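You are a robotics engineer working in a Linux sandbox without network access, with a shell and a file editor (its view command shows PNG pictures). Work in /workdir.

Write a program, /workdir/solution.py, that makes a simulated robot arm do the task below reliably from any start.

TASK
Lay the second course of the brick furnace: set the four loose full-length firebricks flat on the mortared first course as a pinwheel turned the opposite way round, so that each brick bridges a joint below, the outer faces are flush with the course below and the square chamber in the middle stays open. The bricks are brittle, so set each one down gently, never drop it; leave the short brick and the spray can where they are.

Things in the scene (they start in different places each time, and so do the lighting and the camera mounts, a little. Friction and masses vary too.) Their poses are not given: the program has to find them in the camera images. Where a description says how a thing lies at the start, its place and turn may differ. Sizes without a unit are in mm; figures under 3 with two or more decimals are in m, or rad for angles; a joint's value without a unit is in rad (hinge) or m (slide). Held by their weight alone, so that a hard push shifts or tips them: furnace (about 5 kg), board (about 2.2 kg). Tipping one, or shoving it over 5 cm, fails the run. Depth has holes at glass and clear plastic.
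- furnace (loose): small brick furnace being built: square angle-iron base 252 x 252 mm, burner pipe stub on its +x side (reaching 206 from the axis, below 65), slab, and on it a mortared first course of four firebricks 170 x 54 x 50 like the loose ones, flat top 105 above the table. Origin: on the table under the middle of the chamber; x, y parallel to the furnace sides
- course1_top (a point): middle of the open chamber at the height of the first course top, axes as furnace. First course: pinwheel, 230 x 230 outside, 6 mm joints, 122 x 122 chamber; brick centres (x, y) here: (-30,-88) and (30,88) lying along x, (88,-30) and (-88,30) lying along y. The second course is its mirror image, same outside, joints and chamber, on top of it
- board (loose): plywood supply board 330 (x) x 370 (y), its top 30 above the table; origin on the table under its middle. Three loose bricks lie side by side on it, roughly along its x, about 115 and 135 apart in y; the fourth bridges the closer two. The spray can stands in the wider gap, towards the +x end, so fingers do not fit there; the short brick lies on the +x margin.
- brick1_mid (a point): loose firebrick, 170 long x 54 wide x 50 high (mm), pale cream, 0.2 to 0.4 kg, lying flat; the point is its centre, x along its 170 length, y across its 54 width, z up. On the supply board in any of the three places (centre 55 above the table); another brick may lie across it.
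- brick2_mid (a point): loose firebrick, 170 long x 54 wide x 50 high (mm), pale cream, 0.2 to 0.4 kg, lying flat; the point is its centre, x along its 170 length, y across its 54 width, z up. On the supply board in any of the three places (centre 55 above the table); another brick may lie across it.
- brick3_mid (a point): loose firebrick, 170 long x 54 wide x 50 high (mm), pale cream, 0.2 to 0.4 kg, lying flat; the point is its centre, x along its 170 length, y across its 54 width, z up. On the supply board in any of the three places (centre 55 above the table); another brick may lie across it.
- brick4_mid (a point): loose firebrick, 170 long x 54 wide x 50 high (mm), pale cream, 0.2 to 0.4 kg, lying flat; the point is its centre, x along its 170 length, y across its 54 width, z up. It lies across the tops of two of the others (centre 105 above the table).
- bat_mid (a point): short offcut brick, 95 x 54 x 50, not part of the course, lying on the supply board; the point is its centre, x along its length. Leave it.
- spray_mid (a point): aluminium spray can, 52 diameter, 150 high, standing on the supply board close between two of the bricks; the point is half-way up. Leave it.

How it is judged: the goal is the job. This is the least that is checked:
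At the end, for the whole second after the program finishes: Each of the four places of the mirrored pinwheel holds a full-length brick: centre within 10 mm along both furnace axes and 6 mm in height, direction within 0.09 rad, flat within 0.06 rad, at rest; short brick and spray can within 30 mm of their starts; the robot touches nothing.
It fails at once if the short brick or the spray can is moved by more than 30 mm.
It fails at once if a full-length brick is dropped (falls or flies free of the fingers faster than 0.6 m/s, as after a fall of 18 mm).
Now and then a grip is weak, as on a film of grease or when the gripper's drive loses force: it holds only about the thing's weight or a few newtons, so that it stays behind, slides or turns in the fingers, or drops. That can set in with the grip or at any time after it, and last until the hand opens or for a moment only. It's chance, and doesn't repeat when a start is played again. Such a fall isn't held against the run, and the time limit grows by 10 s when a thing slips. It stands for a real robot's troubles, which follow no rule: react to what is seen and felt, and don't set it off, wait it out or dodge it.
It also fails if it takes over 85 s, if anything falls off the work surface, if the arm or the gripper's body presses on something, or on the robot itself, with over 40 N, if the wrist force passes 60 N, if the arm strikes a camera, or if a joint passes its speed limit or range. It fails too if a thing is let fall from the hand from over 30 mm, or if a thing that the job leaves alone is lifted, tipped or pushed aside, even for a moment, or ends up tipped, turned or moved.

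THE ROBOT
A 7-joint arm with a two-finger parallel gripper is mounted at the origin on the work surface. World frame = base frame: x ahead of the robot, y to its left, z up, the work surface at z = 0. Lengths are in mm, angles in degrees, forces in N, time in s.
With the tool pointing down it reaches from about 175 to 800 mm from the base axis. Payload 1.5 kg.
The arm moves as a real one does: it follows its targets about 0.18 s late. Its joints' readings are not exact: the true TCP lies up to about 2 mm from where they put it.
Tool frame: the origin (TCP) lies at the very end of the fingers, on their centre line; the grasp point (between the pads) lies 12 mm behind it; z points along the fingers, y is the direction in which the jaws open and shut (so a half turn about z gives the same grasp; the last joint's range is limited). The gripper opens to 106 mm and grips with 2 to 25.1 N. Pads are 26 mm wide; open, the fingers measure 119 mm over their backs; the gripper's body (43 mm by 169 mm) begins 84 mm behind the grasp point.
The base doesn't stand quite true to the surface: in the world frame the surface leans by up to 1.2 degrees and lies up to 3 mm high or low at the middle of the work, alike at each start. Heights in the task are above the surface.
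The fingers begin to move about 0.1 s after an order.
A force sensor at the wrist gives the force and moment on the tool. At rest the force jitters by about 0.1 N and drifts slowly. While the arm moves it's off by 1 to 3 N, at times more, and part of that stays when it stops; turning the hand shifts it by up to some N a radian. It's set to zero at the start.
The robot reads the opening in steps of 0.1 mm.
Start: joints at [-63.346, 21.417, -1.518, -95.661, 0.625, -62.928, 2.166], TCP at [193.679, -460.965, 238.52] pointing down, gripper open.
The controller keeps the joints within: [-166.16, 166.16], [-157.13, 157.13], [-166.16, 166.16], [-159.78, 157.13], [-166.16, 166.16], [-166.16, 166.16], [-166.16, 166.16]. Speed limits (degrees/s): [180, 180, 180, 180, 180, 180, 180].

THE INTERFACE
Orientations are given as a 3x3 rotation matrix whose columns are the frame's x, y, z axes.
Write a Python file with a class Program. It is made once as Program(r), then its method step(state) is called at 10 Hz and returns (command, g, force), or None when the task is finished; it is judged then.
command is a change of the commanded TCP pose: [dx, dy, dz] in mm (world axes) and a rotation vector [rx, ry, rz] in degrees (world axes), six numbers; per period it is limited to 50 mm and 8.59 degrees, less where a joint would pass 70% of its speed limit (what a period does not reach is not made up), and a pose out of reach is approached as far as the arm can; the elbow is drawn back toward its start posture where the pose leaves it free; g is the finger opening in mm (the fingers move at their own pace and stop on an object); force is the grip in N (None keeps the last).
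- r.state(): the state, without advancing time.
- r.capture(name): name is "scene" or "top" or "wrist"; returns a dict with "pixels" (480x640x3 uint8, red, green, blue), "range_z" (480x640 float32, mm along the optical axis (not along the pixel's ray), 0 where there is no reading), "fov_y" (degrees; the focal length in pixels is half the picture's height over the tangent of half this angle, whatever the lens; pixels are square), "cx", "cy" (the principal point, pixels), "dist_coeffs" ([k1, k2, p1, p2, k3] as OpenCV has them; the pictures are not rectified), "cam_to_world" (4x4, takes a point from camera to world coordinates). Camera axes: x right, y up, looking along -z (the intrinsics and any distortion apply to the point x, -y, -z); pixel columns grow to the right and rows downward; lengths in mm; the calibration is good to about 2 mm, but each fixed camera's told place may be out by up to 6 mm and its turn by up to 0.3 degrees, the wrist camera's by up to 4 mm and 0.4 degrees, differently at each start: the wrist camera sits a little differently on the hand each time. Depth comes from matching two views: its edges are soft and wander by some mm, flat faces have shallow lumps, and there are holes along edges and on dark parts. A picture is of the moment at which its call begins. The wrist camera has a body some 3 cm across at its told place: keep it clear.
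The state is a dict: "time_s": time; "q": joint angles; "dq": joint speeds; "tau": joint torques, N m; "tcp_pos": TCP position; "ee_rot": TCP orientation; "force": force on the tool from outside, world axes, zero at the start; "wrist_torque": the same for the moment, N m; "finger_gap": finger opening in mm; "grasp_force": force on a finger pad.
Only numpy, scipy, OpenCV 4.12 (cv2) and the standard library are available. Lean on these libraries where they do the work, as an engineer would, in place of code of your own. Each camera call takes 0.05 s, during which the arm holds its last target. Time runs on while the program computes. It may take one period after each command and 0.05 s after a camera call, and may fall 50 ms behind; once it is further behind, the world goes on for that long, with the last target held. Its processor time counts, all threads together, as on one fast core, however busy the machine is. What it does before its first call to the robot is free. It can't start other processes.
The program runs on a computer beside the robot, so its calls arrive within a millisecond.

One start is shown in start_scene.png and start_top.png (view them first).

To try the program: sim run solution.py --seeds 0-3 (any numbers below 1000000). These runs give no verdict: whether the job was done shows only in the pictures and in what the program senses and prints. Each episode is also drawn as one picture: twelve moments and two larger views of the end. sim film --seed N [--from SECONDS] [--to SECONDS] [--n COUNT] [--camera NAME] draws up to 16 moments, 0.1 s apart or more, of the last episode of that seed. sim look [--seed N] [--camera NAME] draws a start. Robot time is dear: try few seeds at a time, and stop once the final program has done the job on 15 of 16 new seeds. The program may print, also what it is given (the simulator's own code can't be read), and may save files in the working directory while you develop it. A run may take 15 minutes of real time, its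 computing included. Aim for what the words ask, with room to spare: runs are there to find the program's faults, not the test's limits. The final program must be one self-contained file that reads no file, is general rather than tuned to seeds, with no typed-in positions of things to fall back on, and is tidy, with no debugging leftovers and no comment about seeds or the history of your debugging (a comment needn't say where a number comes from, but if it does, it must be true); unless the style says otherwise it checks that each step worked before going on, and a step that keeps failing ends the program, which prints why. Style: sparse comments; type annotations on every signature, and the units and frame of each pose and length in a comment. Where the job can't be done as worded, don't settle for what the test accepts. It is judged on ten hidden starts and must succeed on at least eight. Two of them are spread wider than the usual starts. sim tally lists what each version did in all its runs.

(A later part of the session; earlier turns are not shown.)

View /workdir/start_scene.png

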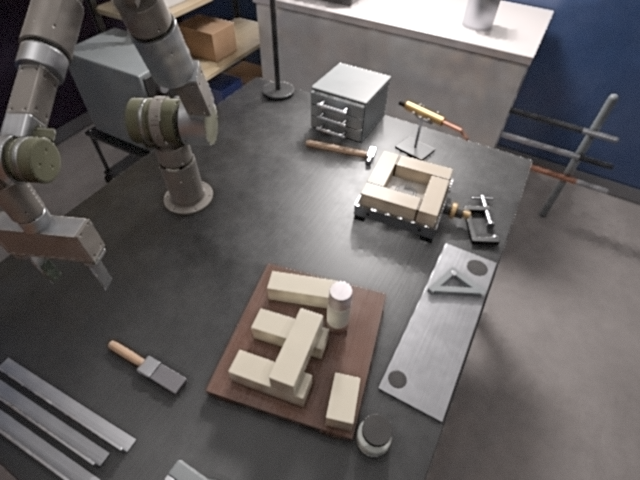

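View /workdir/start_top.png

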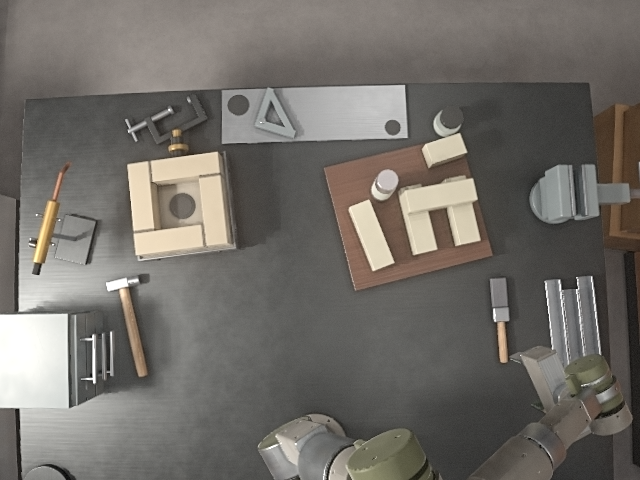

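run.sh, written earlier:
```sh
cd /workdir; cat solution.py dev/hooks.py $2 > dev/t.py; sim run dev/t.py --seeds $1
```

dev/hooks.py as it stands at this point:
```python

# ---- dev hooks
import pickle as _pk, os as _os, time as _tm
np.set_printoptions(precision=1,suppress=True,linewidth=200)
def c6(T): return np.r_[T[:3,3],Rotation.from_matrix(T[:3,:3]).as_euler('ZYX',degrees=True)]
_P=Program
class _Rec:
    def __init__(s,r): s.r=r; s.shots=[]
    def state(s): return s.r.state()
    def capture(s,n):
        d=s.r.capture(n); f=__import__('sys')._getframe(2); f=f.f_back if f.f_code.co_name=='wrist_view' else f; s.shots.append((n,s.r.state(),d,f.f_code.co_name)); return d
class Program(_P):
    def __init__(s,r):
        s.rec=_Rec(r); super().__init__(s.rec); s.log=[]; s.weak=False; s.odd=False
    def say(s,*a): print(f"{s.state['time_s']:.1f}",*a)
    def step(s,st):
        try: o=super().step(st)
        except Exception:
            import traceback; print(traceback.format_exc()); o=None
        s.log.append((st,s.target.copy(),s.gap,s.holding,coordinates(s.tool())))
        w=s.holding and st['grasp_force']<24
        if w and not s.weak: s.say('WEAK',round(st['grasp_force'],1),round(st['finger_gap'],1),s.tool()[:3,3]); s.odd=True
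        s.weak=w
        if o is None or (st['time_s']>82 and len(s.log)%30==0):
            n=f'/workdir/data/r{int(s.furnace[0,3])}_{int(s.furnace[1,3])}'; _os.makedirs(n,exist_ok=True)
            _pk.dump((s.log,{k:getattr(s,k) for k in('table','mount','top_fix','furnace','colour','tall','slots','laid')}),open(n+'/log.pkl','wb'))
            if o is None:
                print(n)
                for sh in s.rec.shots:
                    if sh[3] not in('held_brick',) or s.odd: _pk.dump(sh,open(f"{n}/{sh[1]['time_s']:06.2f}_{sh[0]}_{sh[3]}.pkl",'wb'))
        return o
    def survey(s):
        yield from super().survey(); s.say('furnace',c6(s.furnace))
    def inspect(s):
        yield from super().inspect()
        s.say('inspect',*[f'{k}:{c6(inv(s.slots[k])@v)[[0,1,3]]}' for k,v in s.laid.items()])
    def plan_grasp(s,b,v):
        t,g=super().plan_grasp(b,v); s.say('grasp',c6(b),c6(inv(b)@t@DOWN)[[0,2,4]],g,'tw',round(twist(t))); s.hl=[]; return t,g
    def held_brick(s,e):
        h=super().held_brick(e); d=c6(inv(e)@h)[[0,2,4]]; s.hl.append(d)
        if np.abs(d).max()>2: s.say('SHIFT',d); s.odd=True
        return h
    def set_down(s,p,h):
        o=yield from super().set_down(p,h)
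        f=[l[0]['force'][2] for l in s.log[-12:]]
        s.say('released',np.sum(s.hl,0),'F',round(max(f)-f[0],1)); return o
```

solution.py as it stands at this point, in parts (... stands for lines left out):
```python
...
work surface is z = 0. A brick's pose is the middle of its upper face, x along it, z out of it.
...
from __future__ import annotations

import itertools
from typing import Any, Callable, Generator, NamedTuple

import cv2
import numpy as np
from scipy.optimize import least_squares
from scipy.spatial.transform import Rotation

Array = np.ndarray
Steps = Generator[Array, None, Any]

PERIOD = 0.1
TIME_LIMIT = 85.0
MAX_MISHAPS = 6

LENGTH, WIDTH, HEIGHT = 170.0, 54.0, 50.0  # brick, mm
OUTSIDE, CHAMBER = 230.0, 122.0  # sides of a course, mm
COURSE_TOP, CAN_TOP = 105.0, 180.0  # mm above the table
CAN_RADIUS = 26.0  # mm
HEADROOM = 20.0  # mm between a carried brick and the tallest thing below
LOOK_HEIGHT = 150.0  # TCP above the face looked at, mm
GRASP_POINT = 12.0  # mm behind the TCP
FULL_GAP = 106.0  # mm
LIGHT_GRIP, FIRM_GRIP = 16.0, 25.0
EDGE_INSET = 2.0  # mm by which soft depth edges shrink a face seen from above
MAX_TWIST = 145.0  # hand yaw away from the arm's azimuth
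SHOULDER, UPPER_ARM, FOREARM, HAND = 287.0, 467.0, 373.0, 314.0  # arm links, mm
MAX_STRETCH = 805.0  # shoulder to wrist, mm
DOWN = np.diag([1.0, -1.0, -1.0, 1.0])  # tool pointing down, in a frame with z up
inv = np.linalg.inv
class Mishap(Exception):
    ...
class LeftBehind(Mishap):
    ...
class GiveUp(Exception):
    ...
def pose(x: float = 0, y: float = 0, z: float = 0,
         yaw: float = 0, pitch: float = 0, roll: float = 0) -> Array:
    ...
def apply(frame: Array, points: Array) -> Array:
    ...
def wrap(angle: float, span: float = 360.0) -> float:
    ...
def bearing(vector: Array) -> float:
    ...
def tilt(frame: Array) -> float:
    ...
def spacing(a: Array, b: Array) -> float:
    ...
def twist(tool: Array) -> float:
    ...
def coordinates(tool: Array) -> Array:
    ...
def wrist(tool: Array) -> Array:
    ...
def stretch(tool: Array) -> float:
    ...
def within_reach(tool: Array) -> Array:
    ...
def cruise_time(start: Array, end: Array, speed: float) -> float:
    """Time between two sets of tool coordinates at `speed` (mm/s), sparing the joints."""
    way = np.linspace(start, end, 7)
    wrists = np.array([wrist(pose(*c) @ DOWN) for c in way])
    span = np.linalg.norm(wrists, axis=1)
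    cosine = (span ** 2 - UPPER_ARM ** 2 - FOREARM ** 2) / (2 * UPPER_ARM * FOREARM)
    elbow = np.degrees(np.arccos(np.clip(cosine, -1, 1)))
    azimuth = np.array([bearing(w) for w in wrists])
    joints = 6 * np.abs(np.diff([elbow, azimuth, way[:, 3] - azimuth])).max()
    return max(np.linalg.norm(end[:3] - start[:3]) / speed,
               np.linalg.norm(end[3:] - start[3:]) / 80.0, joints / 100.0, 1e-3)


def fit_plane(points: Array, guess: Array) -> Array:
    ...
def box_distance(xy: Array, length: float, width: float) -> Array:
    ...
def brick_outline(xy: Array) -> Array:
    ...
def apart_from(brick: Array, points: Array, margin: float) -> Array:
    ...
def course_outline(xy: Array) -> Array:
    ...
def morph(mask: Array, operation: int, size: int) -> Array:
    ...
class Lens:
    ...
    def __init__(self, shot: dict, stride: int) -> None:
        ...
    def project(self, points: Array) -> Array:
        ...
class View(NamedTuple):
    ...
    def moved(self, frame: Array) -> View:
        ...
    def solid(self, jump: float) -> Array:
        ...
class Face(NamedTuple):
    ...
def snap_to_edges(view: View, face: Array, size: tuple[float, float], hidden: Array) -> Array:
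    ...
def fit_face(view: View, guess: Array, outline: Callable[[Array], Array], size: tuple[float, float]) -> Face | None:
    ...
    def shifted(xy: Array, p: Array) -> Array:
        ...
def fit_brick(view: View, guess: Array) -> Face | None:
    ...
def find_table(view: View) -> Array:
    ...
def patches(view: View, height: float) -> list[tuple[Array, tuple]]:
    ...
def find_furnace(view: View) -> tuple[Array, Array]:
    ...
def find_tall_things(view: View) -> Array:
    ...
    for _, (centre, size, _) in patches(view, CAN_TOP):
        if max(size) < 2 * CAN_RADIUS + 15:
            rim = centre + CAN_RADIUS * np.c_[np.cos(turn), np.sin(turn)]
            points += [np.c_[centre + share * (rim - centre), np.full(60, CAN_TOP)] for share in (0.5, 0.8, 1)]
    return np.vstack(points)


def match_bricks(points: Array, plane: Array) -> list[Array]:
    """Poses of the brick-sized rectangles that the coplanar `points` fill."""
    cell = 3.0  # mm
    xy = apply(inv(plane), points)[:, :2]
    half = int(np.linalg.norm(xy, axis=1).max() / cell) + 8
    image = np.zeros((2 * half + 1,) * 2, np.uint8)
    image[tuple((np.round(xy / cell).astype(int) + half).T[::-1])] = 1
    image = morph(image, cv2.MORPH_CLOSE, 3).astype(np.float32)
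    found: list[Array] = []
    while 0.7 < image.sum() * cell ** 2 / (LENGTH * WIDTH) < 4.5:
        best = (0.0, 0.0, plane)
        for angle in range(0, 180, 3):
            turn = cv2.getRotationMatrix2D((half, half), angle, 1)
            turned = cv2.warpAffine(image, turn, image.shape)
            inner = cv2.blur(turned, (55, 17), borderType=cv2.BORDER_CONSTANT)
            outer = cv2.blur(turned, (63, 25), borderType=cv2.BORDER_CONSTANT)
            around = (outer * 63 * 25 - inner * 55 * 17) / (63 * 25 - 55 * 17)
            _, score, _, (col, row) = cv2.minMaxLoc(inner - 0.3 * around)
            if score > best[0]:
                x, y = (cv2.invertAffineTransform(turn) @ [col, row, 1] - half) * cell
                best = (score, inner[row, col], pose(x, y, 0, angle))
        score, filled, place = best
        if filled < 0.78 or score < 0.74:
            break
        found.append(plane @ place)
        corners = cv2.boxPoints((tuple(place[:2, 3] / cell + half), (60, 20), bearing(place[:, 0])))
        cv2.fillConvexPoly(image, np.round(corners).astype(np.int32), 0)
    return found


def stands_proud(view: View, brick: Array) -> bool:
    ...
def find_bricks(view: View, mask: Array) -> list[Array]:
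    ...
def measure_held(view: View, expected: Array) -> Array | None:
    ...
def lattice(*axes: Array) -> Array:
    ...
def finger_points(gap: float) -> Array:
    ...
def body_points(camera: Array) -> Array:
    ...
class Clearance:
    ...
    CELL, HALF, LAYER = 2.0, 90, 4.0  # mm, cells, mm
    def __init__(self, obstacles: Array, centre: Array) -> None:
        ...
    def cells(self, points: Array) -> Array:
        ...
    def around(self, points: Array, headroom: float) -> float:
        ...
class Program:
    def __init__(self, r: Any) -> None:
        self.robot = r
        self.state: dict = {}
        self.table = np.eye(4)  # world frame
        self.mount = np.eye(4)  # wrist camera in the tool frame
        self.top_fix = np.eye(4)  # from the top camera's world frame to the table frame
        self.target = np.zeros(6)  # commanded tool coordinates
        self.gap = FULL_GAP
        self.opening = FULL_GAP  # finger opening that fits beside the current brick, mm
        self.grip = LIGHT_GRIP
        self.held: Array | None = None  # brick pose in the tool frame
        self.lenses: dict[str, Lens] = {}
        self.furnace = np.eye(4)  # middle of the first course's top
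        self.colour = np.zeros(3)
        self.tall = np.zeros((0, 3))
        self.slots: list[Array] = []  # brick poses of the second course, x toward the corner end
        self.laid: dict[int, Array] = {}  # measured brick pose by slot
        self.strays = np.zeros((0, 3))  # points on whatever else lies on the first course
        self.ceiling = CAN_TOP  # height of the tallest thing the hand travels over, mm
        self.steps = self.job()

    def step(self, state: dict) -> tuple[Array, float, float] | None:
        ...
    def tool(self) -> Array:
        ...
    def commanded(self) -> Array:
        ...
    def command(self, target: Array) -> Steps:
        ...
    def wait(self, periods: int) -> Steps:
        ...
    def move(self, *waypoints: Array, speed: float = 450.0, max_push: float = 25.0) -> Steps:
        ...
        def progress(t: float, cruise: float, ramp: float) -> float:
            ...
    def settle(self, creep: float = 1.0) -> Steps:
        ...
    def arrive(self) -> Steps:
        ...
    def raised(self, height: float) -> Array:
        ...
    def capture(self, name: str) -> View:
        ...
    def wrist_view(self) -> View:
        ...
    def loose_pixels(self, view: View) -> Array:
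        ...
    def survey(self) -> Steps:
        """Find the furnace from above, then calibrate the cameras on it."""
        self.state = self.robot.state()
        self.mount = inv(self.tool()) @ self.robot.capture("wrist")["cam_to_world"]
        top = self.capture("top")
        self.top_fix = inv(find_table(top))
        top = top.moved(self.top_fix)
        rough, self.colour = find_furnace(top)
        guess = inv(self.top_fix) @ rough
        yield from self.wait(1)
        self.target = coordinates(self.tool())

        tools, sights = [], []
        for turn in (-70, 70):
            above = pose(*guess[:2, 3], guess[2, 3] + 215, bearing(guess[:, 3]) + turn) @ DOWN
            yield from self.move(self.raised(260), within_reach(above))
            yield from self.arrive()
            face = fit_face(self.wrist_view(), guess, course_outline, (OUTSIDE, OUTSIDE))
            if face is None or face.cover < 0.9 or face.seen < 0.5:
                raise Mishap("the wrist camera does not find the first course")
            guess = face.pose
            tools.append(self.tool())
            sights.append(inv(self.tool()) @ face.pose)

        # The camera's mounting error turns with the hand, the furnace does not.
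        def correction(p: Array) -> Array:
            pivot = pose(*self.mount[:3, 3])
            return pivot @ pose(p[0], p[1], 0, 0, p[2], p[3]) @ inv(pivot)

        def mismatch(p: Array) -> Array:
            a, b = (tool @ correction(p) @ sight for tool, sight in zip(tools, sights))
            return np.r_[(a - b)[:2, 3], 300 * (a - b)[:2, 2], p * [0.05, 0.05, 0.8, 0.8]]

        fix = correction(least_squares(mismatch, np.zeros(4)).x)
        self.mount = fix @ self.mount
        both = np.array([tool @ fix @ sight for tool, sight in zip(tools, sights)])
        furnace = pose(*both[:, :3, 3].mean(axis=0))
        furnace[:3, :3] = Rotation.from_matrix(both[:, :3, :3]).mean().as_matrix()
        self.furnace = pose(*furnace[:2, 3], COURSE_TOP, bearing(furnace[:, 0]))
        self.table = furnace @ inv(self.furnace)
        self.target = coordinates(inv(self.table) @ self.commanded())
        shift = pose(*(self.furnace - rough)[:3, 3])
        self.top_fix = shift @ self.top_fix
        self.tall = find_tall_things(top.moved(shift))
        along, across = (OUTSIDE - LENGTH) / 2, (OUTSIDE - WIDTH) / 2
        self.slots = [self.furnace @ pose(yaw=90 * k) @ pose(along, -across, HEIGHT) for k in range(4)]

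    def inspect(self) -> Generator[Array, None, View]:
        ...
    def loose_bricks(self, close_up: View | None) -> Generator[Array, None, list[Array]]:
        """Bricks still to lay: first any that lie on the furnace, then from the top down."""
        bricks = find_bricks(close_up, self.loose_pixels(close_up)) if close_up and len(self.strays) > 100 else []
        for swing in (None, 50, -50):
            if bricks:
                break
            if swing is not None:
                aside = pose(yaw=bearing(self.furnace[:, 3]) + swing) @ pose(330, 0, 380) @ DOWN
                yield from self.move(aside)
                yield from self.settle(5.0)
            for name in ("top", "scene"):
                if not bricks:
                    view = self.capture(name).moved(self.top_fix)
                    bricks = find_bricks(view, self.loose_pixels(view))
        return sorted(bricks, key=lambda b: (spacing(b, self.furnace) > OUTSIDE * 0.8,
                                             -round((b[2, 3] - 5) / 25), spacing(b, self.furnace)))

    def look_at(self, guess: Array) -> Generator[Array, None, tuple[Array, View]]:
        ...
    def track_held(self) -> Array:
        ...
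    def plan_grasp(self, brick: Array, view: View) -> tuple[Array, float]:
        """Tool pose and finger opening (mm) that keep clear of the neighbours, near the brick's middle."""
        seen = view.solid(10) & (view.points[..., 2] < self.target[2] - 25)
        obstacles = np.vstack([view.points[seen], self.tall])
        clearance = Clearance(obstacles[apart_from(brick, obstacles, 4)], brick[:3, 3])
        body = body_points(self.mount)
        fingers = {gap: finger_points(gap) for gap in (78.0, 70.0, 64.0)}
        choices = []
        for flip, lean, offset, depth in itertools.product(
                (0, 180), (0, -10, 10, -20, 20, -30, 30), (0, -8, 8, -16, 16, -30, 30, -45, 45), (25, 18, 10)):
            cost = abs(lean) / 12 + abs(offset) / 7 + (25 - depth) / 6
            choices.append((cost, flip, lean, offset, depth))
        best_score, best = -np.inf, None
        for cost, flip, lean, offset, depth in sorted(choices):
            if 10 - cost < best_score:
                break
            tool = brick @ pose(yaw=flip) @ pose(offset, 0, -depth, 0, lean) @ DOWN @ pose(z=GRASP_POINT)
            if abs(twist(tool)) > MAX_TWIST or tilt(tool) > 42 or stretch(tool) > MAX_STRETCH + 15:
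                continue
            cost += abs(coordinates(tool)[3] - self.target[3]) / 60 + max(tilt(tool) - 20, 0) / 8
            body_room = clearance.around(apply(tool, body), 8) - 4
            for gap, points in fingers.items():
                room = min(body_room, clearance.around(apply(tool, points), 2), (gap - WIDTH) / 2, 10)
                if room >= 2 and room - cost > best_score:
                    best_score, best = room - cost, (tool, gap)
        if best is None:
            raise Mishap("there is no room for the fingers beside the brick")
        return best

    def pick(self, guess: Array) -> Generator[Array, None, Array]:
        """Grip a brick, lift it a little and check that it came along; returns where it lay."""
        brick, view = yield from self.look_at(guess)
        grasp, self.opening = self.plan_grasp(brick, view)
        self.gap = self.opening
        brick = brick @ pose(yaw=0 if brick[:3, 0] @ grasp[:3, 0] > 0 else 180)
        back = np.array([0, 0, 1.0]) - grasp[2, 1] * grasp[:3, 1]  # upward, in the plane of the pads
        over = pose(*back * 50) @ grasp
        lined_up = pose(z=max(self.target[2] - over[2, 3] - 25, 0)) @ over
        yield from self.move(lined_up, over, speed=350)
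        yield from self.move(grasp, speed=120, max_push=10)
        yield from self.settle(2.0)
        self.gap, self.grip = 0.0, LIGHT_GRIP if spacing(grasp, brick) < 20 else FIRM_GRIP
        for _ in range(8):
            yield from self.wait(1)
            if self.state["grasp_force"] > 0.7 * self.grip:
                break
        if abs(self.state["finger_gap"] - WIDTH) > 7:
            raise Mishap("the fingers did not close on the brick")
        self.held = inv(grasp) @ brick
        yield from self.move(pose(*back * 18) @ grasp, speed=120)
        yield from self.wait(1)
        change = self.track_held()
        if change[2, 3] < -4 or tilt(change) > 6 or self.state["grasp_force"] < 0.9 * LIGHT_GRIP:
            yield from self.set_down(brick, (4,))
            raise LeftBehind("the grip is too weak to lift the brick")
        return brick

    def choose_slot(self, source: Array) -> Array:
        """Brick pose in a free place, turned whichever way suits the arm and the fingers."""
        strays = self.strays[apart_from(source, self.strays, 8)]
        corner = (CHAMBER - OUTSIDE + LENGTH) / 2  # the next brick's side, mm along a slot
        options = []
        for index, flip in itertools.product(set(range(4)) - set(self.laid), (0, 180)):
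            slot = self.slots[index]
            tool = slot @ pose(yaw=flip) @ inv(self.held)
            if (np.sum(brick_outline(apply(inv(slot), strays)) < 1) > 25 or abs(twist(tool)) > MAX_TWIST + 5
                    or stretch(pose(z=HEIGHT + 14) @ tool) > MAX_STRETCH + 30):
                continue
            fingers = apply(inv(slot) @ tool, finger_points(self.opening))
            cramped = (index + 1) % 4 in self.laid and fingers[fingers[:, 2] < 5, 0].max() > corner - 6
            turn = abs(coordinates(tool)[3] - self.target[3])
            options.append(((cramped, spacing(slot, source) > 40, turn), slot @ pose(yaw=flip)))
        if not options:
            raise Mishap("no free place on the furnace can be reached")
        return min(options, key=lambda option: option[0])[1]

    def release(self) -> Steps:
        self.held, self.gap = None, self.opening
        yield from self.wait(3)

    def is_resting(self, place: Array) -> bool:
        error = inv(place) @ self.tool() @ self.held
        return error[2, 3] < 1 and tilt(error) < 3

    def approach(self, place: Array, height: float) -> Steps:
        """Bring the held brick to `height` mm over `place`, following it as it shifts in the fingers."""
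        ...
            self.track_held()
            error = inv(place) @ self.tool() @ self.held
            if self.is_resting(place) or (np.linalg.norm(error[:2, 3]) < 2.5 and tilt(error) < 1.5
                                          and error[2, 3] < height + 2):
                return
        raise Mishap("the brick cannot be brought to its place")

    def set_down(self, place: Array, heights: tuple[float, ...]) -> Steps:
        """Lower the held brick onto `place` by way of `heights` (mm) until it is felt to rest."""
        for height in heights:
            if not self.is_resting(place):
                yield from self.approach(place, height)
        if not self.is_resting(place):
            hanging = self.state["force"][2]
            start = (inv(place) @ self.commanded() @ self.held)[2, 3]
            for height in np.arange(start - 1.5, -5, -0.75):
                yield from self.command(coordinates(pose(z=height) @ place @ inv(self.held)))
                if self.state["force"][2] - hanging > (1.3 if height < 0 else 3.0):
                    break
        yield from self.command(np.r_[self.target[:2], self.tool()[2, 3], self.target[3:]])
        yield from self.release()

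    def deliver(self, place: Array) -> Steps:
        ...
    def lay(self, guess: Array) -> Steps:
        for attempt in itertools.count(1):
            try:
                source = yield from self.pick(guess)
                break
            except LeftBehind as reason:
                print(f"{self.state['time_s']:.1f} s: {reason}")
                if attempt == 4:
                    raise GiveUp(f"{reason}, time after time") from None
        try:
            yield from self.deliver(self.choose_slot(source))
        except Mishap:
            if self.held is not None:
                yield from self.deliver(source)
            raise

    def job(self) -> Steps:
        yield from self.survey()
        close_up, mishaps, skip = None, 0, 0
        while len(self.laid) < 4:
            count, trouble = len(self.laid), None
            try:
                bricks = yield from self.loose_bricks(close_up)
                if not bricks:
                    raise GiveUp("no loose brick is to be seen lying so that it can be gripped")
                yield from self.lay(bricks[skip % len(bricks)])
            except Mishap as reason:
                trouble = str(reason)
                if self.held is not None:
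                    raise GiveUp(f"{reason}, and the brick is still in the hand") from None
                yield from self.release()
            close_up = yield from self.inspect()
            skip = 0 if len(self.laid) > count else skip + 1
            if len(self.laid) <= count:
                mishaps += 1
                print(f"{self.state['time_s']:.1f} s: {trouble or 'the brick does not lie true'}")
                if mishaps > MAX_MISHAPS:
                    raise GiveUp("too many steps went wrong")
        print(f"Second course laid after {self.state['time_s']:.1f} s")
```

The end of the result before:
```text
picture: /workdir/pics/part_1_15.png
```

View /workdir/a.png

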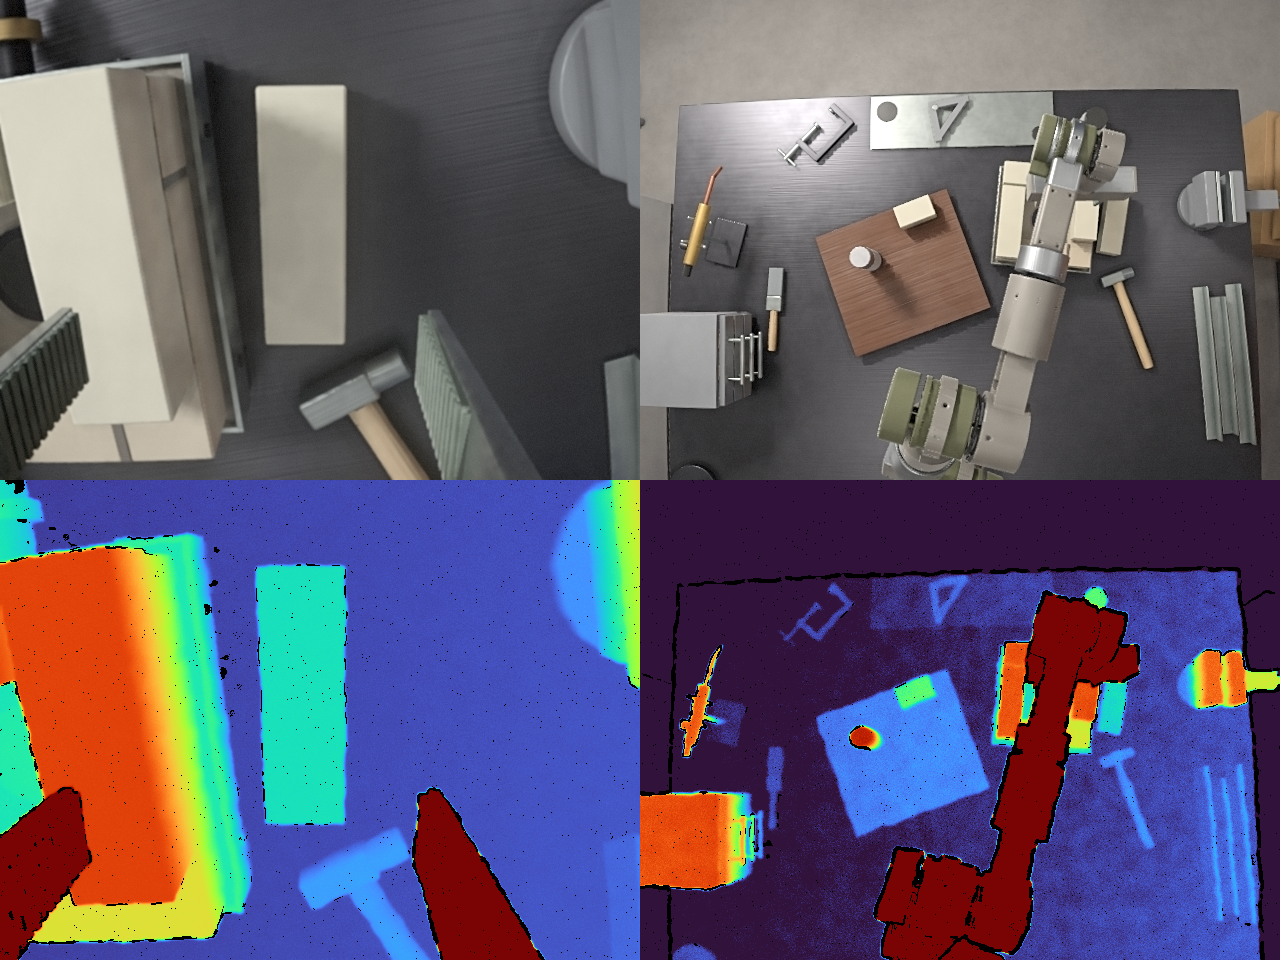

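```bash
cd /workdir; python3 - <<'E'
s=open('solution.py').read()
s=s.replace("from scipy.spatial.transform","from scipy.spatial import KDTree\nfrom scipy.spatial.transform")
s=s.replace("""    return max(np.linalg.norm(end[:3]""","""    joints *= 1 + np.abs(way[:, 4:]).max() / 60  # a tilted hand spins its wrist joints faster
    return max(np.linalg.norm(end[:3]""")
s=s.replace("GRASP_POINT = ","TIP_ANGLE = 52.0  # roll at which a brick on its side leans well past its edge\nGRASP_POINT = ")
s=s.replace('''def match_bricks(''','''def find_clutter(view: View) -> Array:
    """Points on everything that stands on the table, the robot's base left out."""
    points = view.points[view.solid(25)][::3]
    return points[(points[:, 2] > 14) & (points[:, 2] < 215) & (np.hypot(points[:, 0], points[:, 1]) > 150)]


def match_bricks(''')
s=s.replace("        self.tall = find_tall_things(top.moved(shift))\n","        top = top.moved(shift)\n        self.tall, self.clutter = find_tall_things(top), find_clutter(top)\n")
s=s.replace("        self.tall = np.zeros((0, 3))\n","        self.tall = np.zeros((0, 3))\n        self.clutter = np.zeros((0, 3))\n")
s=s.replace('"""Bricks still to lay: first any that lie on the furnace, then from the top down."""','"""Bricks still to lay: those on the furnace, those fallen to the table, then from the top down."""')
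s=s.replace("""OUTSIDE * 0.8,
""","""OUTSIDE * 0.65, b[2, 3] > HEIGHT + 20,
""")
a=s.index("        fingers = {gap:"); b=s.index("    def choose_slot")
s=s[:a]+'''        fingers = {gap: finger_points(gap) for gap in (78.0, 70.0, 64.0)}
        choices = [(abs(lean) / 12 + abs(roll) / 4 + abs(offset) / 5 + (25 - depth) / 6, lean, roll, offset, depth)
                   for lean, roll, offset, depth in itertools.product(
                       (0, -10, 10, -20, 20, -32, 32), (0, -12, 12, -22, 22), (0, -8, 8, -18, 18, -30, 30), (25, 18, 10))]
        ends = [end for end in (brick, brick @ pose(yaw=180)) if abs(twist(end)) < MAX_TWIST + 10]
        best_score, best = -np.inf, None
        for (cost, lean, roll, offset, depth), end in itertools.product(sorted(choices), ends):
            if 10 - cost < best_score:
                break
            # Rolled jaws turn the brick onto its edge as they close.
            middle = (depth + GRASP_POINT) / 2
            width = WIDTH * np.cos(np.radians(roll)) + 2 * middle * np.sin(np.radians(abs(roll)))
            tool = (end @ pose(offset, 0, -middle, roll=roll) @ pose(z=middle - depth, pitch=lean)
                    @ DOWN @ pose(z=GRASP_POINT))
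            body_room = clearance.around(apply(tool, body), 8) - 3
            if body_room < 2 or abs(twist(tool)) > MAX_TWIST or tilt(tool) > 42 or stretch(tool) > MAX_STRETCH + 15:
                continue
            cost += abs(coordinates(tool)[3] - self.target[3]) / 60 + max(tilt(tool) - 20, 0) / 8
            for gap, points in fingers.items():
                room = min(body_room, clearance.around(apply(tool, points), 2), (gap - width) / 2, 10)
                if room >= 2 and room - cost > best_score:
                    best_score, best = room - cost, (tool, gap)
        if best is None:
            raise Mishap("there is no room for the hand beside the brick")
        return best

    def pick(self, guess: Array) -> Generator[Array, None, Array]:
        """Grip a brick, lift it a little and check that it came along; returns its pose when gripped."""
        brick, view = yield from self.look_at(guess)
        grasp, self.opening = self.plan_grasp(brick, view)
        self.gap = self.opening
        back = np.array([0, 0, 1.0]) - grasp[2, 1] * grasp[:3, 1]  # upward, in the plane of the pads
        over = pose(*back * 50) @ grasp
        lined_up = pose(z=max(self.target[2] - over[2, 3] - 25, 0)) @ over
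        yield from self.move(lined_up, over, speed=350)
        yield from self.move(grasp, speed=120, max_push=10)
        yield from self.settle(2.0)
        self.gap, self.grip = 0.0, LIGHT_GRIP if spacing(grasp, brick) < 15 else FIRM_GRIP
        for _ in range(8):
            yield from self.wait(1)
            if self.state["grasp_force"] > 0.7 * self.grip and self.state["finger_gap"] < WIDTH + 1:
                break
        expected = inv(grasp) @ brick @ pose(yaw=0 if brick[:3, 0] @ grasp[:3, 0] > 0 else 180)
        if HEIGHT - 3 < self.state["finger_gap"] < WIDTH + 8:
            self.held = measure_held(self.capture("wrist"), expected)
        if self.held is None:
            raise Mishap("the fingers did not close on the brick")
        source = grasp @ self.held
        yield from self.move(pose(*back * 18) @ grasp, speed=120)
        yield from self.wait(1)
        change = self.track_held()
        if change[2, 3] < -4 or tilt(change) > 15 or self.state["grasp_force"] < 0.9 * LIGHT_GRIP:
            yield from self.lower(source, (4,))
            yield from self.release()
            raise LeftBehind("the grip is too weak to lift the brick")
        return source

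'''+s[b:]
a=s.index("    def is_resting"); b=s.index("    def job(")
s=s[:a]+'''    def offset(self, place: Array) -> tuple[float, float, float]:
        """How far the held brick is beside and above `place` (mm), and its tilt against it."""
        brick = self.tool() @ self.held
        return spacing(brick, place), brick[2, 3] - place[2, 3], tilt(inv(place) @ brick)

    def is_resting(self, place: Array) -> bool:
        _, above, slope = self.offset(place)
        return above < 1 and slope < 3

    def approach(self, place: Array, height: float) -> Steps:
        """Bring the held brick to `height` mm over `place`, following it as it shifts in the fingers."""
        for _ in range(4):
            if tilt(self.held) > 55:
                raise GiveUp("the brick hangs too steeply in the fingers to be set down")
            try:
                yield from self.move(pose(z=height) @ place @ inv(self.held), speed=130, max_push=10)
            except Mishap:
                if self.held is None:
                    raise
            yield from self.arrive()
            self.track_held()
            beside, above, slope = self.offset(place)
            if self.is_resting(place) or (beside < 3 and slope < 3.5 and above < height + 4):
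                return
        raise Mishap("the brick cannot be brought to its place")

    def lower(self, place: Array, heights: tuple[float, ...]) -> Steps:
        """Lower the held brick onto `place` by way of `heights` (mm) until it is felt to rest."""
        for height in heights:
            if not self.is_resting(place):
                yield from self.approach(place, height)
        if not self.is_resting(place):
            hanging = self.state["force"][2]
            start = (self.commanded() @ self.held)[2, 3] - place[2, 3]
            for height in np.arange(start - 1.5, -5, -0.75):
                yield from self.command(coordinates(pose(z=height) @ place @ inv(self.held)))
                if self.state["force"][2] - hanging > (1.3 if height < 0 else 3.0):
                    break
        yield from self.command(np.r_[self.target[:2], self.tool()[2, 3], self.target[3:]])

    def carry(self, place: Array) -> Steps:
        """Carry the held brick over everything in the way to above `place`."""
        brick = self.commanded() @ self.held
        top = self.ceiling + HEADROOM + HEIGHT
        if spacing(brick, place) < 25:
            top = place[2, 3] + HOVER
        sag = LENGTH / 2 * abs(brick[2, 0]) + WIDTH / 2 * abs(brick[2, 1])
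        yield from self.move(pose(z=max(top + sag - brick[2, 3], 0)) @ self.commanded(), speed=350)
        self.track_held()
        yield from self.move(pose(z=top - place[2, 3]) @ place @ inv(self.held))
        self.track_held()

    def deliver(self, place: Array) -> Steps:
        yield from self.carry(place)
        yield from self.lower(place, (HOVER, 4))
        yield from self.release()

    def free_spot(self) -> tuple[Array, int]:
        """A clear place on the table, x away from the robot, and the side (y) the hand can lean to."""
        low, high = KDTree(self.clutter[:, :2]), KDTree(self.clutter[self.clutter[:, 2] > 95, :2])
        options = []
        for azimuth, radius, side in itertools.product(range(-50, 51, 10), (270, 310, 350, 400), (-1, 1)):
            spot = pose(yaw=azimuth) @ pose(radius)
            ground = np.array([[x, side * y, 0] for x in (-85, 0, 85) for y in (-30, 40)] + [[0, side * 200, 0]])
            hand = np.array([[0, side * y, 0] for y in (100, 200, 300)])
            room = min(low.query(apply(spot, ground)[:, :2])[0].min(),
                       high.query(apply(spot, hand)[:, :2])[0].min() - 60)
            options.append((min(room, 60) + radius / 100, spot, side))
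        room, spot, side = max(options, key=lambda option: option[0])
        if room < 20:
            raise Mishap("there is no clear place to turn the brick over")
        return spot, side

    def turn_over(self) -> Generator[Array, None, Array]:
        """Roll the held brick from its side onto its face on the table; returns its rough pose."""
        spot, side = self.free_spot()
        yield from self.carry(spot @ pose(z=WIDTH))
        on_edge = spot @ pose(roll=-side * TIP_ANGLE) @ pose(0, -side * HEIGHT / 2, WIDTH)
        yield from self.move(pose(z=HOVER) @ on_edge @ inv(self.held), speed=250)
        yield from self.lower(on_edge, (4,))
        # The lower finger stays under the brick while the jaws open, then eases it down as it draws out.
        self.held, closed, start = None, self.state["finger_gap"], self.commanded()
        upward = -side * on_edge[:3, 1]
        for wider in np.arange(0, 37, 4.0):
            self.gap = closed + max(wider - 4, 0)
            yield from self.command(coordinates(pose(*upward * min(wider + 4, 34) / 2) @ start))
        yield from self.move(pose(*side * 75 * spot[:3, 1]) @ self.commanded(), speed=150)
        return spot @ pose(0, side * WIDTH / 2, HEIGHT)

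    def lay(self, guess: Array) -> Steps:
        """Take the brick at about `guess` to a free place in the course."""
        for _ in range(5):
            try:
                source = yield from self.pick(guess)
                if self.state["finger_gap"] > (WIDTH + HEIGHT) / 2:
                    yield from self.deliver(self.choose_slot(source))
                    return
                self.report("the brick lies on its side")
                guess = yield from self.turn_over()
            except LeftBehind as reason:
                self.report(reason)
            except Mishap:
                if self.held is not None and source is not None:
                    yield from self.deliver(source)
                raise
        raise GiveUp("the brick cannot be picked up properly")

    def report(self, news: object) -> None:
        print(f"{self.state['time_s']:.1f} s: {news}")

'''+s[b:]
s=s.replace("""            try:
                source = yield from self.pick(guess)
                if self""","""            source = None
            try:
                source = yield from self.pick(guess)
                if self""")
s=s.replace("""print(f"{self.state['time_s']:.1f} s: {trouble or 'the brick does not lie true'}")""","""self.report(trouble or "the brick does not lie true")""")
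s=s.replace("""print(f"Second course laid after {self.state['time_s']:.1f} s")""","""self.report("the second course is laid")""")
s=s.replace("LOOK_HEIGHT = ","HOVER = HEIGHT + 14.0  # mm over its place at which a brick clears its neighbours\nLOOK_HEIGHT = ")
s=s.replace("pose(z=HEIGHT + 14)","pose(z=HOVER)")
open('solution.py','w').write(s)
s=open('dev/hooks.py').read()
s=s.replace("def set_down","def lower").replace("super().set_down","super().lower").replace("[[0,2,4]],g,","[[0,2,4,5]],g,").replace("'tall',","'tall','clutter',")
open('dev/hooks.py','w').write(s)
E
cat > dev/side.py <<'E'

_Q=Program
class Program(_Q):
    first=True
    def lay(s,g):
        global WIDTH,HEIGHT,TIP_ANGLE
        if s.first:
            s.first=False
            yield from s.pick(g)
            WIDTH,HEIGHT,TIP_ANGLE=50.,54.,55.
            g=yield from s.turn_over()
            WIDTH,HEIGHT,TIP_ANGLE=54.,50.,52.
            s.say('turned',c6(g))
        yield from super().lay(g)
E
sh dev/run.sh 17 dev/side.py;  sh dev/run.sh 15-16 dev/inj.py
```

```text
seed 17: ran (65.79 s, 0.59 s of it while the program computed)
  peaks (forces smoothed over 0.04 s; joint_speed as a share of its limit): {'wrist_N': 4.05, 'joint_speed': 0.54}
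  printed:
    6.2 furnace [594.1 262.3 105.   83.7   0.    0. ]
    8.4 grasp [ 559.6 -221.7  130.1  103.9   -0.     0.2] [  0. -37.   0.   0.] 78.0 tw 125
    16.9 released [-0.1  0.1 -0. ] F 2.6
    18.7 turned [238.  322.5  54.   50.    0.    0. ]
    21.2 grasp [280.5 288.3  49.2  49.8   0.1   0.1] [  0. -37.   0.  -0.] 78.0 tw 4
    28.5 released [ 0.3 -0.   0. ] F 4.8
    30.3 inspect 2:[-1.6  0.7 -0.1] strays 0
    32.6 grasp [508.3 -58.2  79.8  19.   -0.1   0.2] [  2.1 -36.8 -10.   -0. ] 78.0 tw 25
    40.1 released [ 0.2 -0.1  0. ] F 1.7
    41.8 inspect 1:[-1.4 -0.1  0.1] 2:[-1.2  0.5 -0.3] strays 0
    43.7 grasp [ 565.  -160.2   80.2    8.8   -0.1   -0. ] [ -0. -37.   0.   0.] 78.0 tw 25
    51.0 released [ 0.2 -0.   0. ] F 4.1
    52.7 inspect 1:[-1.3 -0.1  0.1] 2:[-0.8  0.5 -0.2] 3:[-0.7  0.  -0.2] strays 0
    55.0 grasp [ 544.3 -284.1   80.4    5.4   -0.2    0.1] [  0. -37.   0.   0.] 78.0 tw 33
    62.6 released [ 0.4 -0.1  0. ] F 1.9
    64.3 inspect 0:[-1.2  0.1 -0. ] 1:[-0.8 -0.7 -0. ] 2:[-1.6  0.7 -0.2] 3:[-0.5 -0.2 -0.3] strays 0
    64.3 s: the second course is laid
    /workdir/data/r594_262
seed 17 drawn, picture: /workdir/pics/film_29_17.png
1 run
seed 15: ran (69.43 s, 1.63 s of it while the program computed)
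  peaks (forces smoothed over 0.04 s; joint_speed as a share of its limit): {'wrist_N': 4.81, 'joint_speed': 0.47}
  printed:
    5.8 furnace [536.3 140.8 105.   68.9   0.    0. ]
    8.6 grasp [ 489.6 -359.5  130.5   71.8   -0.1   -0. ] [  0. -37.   0.   0.] 78.0 tw 108
    10.7 INJECT (3, 1.7775398451548463)
    16.0 released [ 0.3 -0.  -0. ] F 4.7
    17.7 inspect 0:[-0.6 -0.6  0.1] strays 0
    19.7 grasp [ 570.1 -210.5   80.4    0.5   -0.1    0.2] [  4.1 -36.3 -20.    0. ] 78.0 tw 21
    27.1 released [ 0.2 -0.  -0. ] F 1.8
    29.0 inspect 0:[-1.  -0.2 -0.1] 3:[ 0.6 -0.1 -0.1] strays 0
    31.0 grasp [ 526.2 -322.6   80.7  157.4    0.1    0. ] [  0. -37.   0.   0.] 78.0 tw 9
    35.1 WEAK 2.0 54.0 [ 530.8 -207.   213. ]
    37.5 inspect 0:[-1.4  0.   0.2] 3:[1.  0.2 0.4] strays 0
    37.5 s: the brick is not in the fingers
    39.8 grasp [ 485.5 -422.1   80.7  156.     0.1    0.1] [  0. -37.   0.   0.] 78.0 tw 17
    47.6 released [-0.1  0.1  0.1] F 1.5
    49.3 inspect 0:[-1.4  0.   0.1] 1:[ 0.5  0.5 -0.1] 3:[0.9 0.2 0.3] strays 0
    52.4 inspect 0:[-0.7 -0.4 -0. ] 1:[ 0.4  0.3 -0.1] 3:[0.9 0.3 0.5] strays 0
    52.4 s: there is no room for the hand beside the brick
    55.5 inspect 0:[-0.7 -0.3 -0. ] 1:[ 0.4  0.3 -0.1] 3:[0.9 0.4 0.4] strays 0
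    55.5 s: there is no room for the hand beside the brick
    58.7 inspect 0:[-0.7 -0.3 -0. ] 1:[ 0.4  0.2 -0.1] 3:[0.9 0.3 0.4] strays 0
    58.7 s: there is no room for the hand beside the brick
    61.8 inspect 0:[-0.6 -0.3 -0. ] 1:[ 0.4  0.3 -0.1] 3:[0.8 0.4 0.4] strays 0
    61.8 s: there is no room for the hand beside the brick
    64.9 inspect 0:[-0.6 -0.3 -0. ] 1:[ 0.4  0.3 -0.1] 3:[1.  0.4 0.4] strays 0
    64.9 s: there is no room for the hand beside the brick
    68.0 inspect 0:[-0.6 -0.4 -0. ] 1:[ 0.3  0.2 -0.1] 3:[0.9 0.4 0.4] strays 0
    68.0 s: there is no room for the hand beside the brick
    Stopped: too many steps went wrong
    /workdir/data/r536_140
seed 16: ran (68.06 s, 1.21 s of it while the program computed)
  peaks (forces smoothed over 0.04 s; joint_speed as a share of its limit): {'wrist_N': 4.39, 'joint_speed': 0.5}
  printed:
    5.5 furnace [ 586.1 -224.7  105.    83.     0.     0. ]
    7.3 grasp [458.1  71.9 129.4 107.3   0.1  -0. ] [  0. -37.   0.  -0.] 78.0 tw 98
    9.4 INJECT (3, 2.5619100271807067)
    14.5 released [-0.1 -0.1 -0. ] F 4.1
    16.2 inspect 0:[ 1.4  0.1 -0. ] strays 0
    18.2 grasp [483.8  19.3  79.5  16.8  -0.   -0.1] [  0. -37.   0.  -0.] 78.0 tw 15
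    25.6 released [-0.5 -0.1 -0. ] F 3.7
    27.4 inspect 0:[ 1.6  0.2 -0.1] 3:[ 0.8  1.3 -0.1] strays 0
    29.4 grasp [439.4 131.7  79.4  22.3   0.    0.1] [  0. -37.   0.   0.] 78.0 tw 6
    34.2 WEAK 2.0 54.0 [ 566.7 -131.5  209.7]
    36.4 inspect 0:[1.9 0.3 0. ] 3:[ 1.5  1.5 -0.1] strays 0
    36.4 s: the brick is not in the fingers
    38.5 grasp [376.1 247.5  79.4  20.4   0.1   0.3] [  2.1 -36.8 -10.   -0. ] 78.0 tw -13
    46.4 released [ 0. -0. -0.] F 6.2
    48.1 inspect 0:[ 2.   0.3 -0. ] 1:[-2.5 -0.8  0. ] 3:[ 1.5  1.4 -0.1] strays 0
    51.3 inspect 0:[2.  0.3 0. ] 1:[-2.4 -0.6 -0. ] 3:[ 1.4  1.5 -0.2] strays 0
    51.3 s: there is no room for the hand beside the brick
    54.3 inspect 0:[ 2.   0.3 -0. ] 1:[-2.4 -0.7 -0. ] 3:[ 1.5  1.5 -0.1] strays 0
    54.3 s: there is no room for the hand beside the brick
    57.4 inspect 0:[2.  0.3 0.1] 1:[-2.5 -0.8 -0.1] 3:[ 1.5  1.5 -0.1] strays 0
    57.4 s: there is no room for the hand beside the brick
    60.4 inspect 0:[2.  0.3 0.1] 1:[-2.5 -0.6 -0.1] 3:[ 1.5  1.5 -0.1] strays 0
    60.4 s: there is no room for the hand beside the brick
    63.5 inspect 0:[2.  0.3 0. ] 1:[-2.5 -0.5 -0.2] 3:[ 1.5  1.5 -0.2] strays 0
    63.5 s: there is no room for the hand beside the brick
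    66.5 inspect 0:[2.  0.3 0. ] 1:[-2.5 -0.7  0. ] 3:[ 1.5  1.5 -0.1] strays 0
    66.5 s: there is no room for the hand beside the brick
    Stopped: too many steps went wrong
    /workdir/data/r586_-224
seed 15 drawn, picture: /workdir/pics/film_31_15.png
seed 16 drawn, picture: /workdir/pics/film_31_16.png
2 run
```

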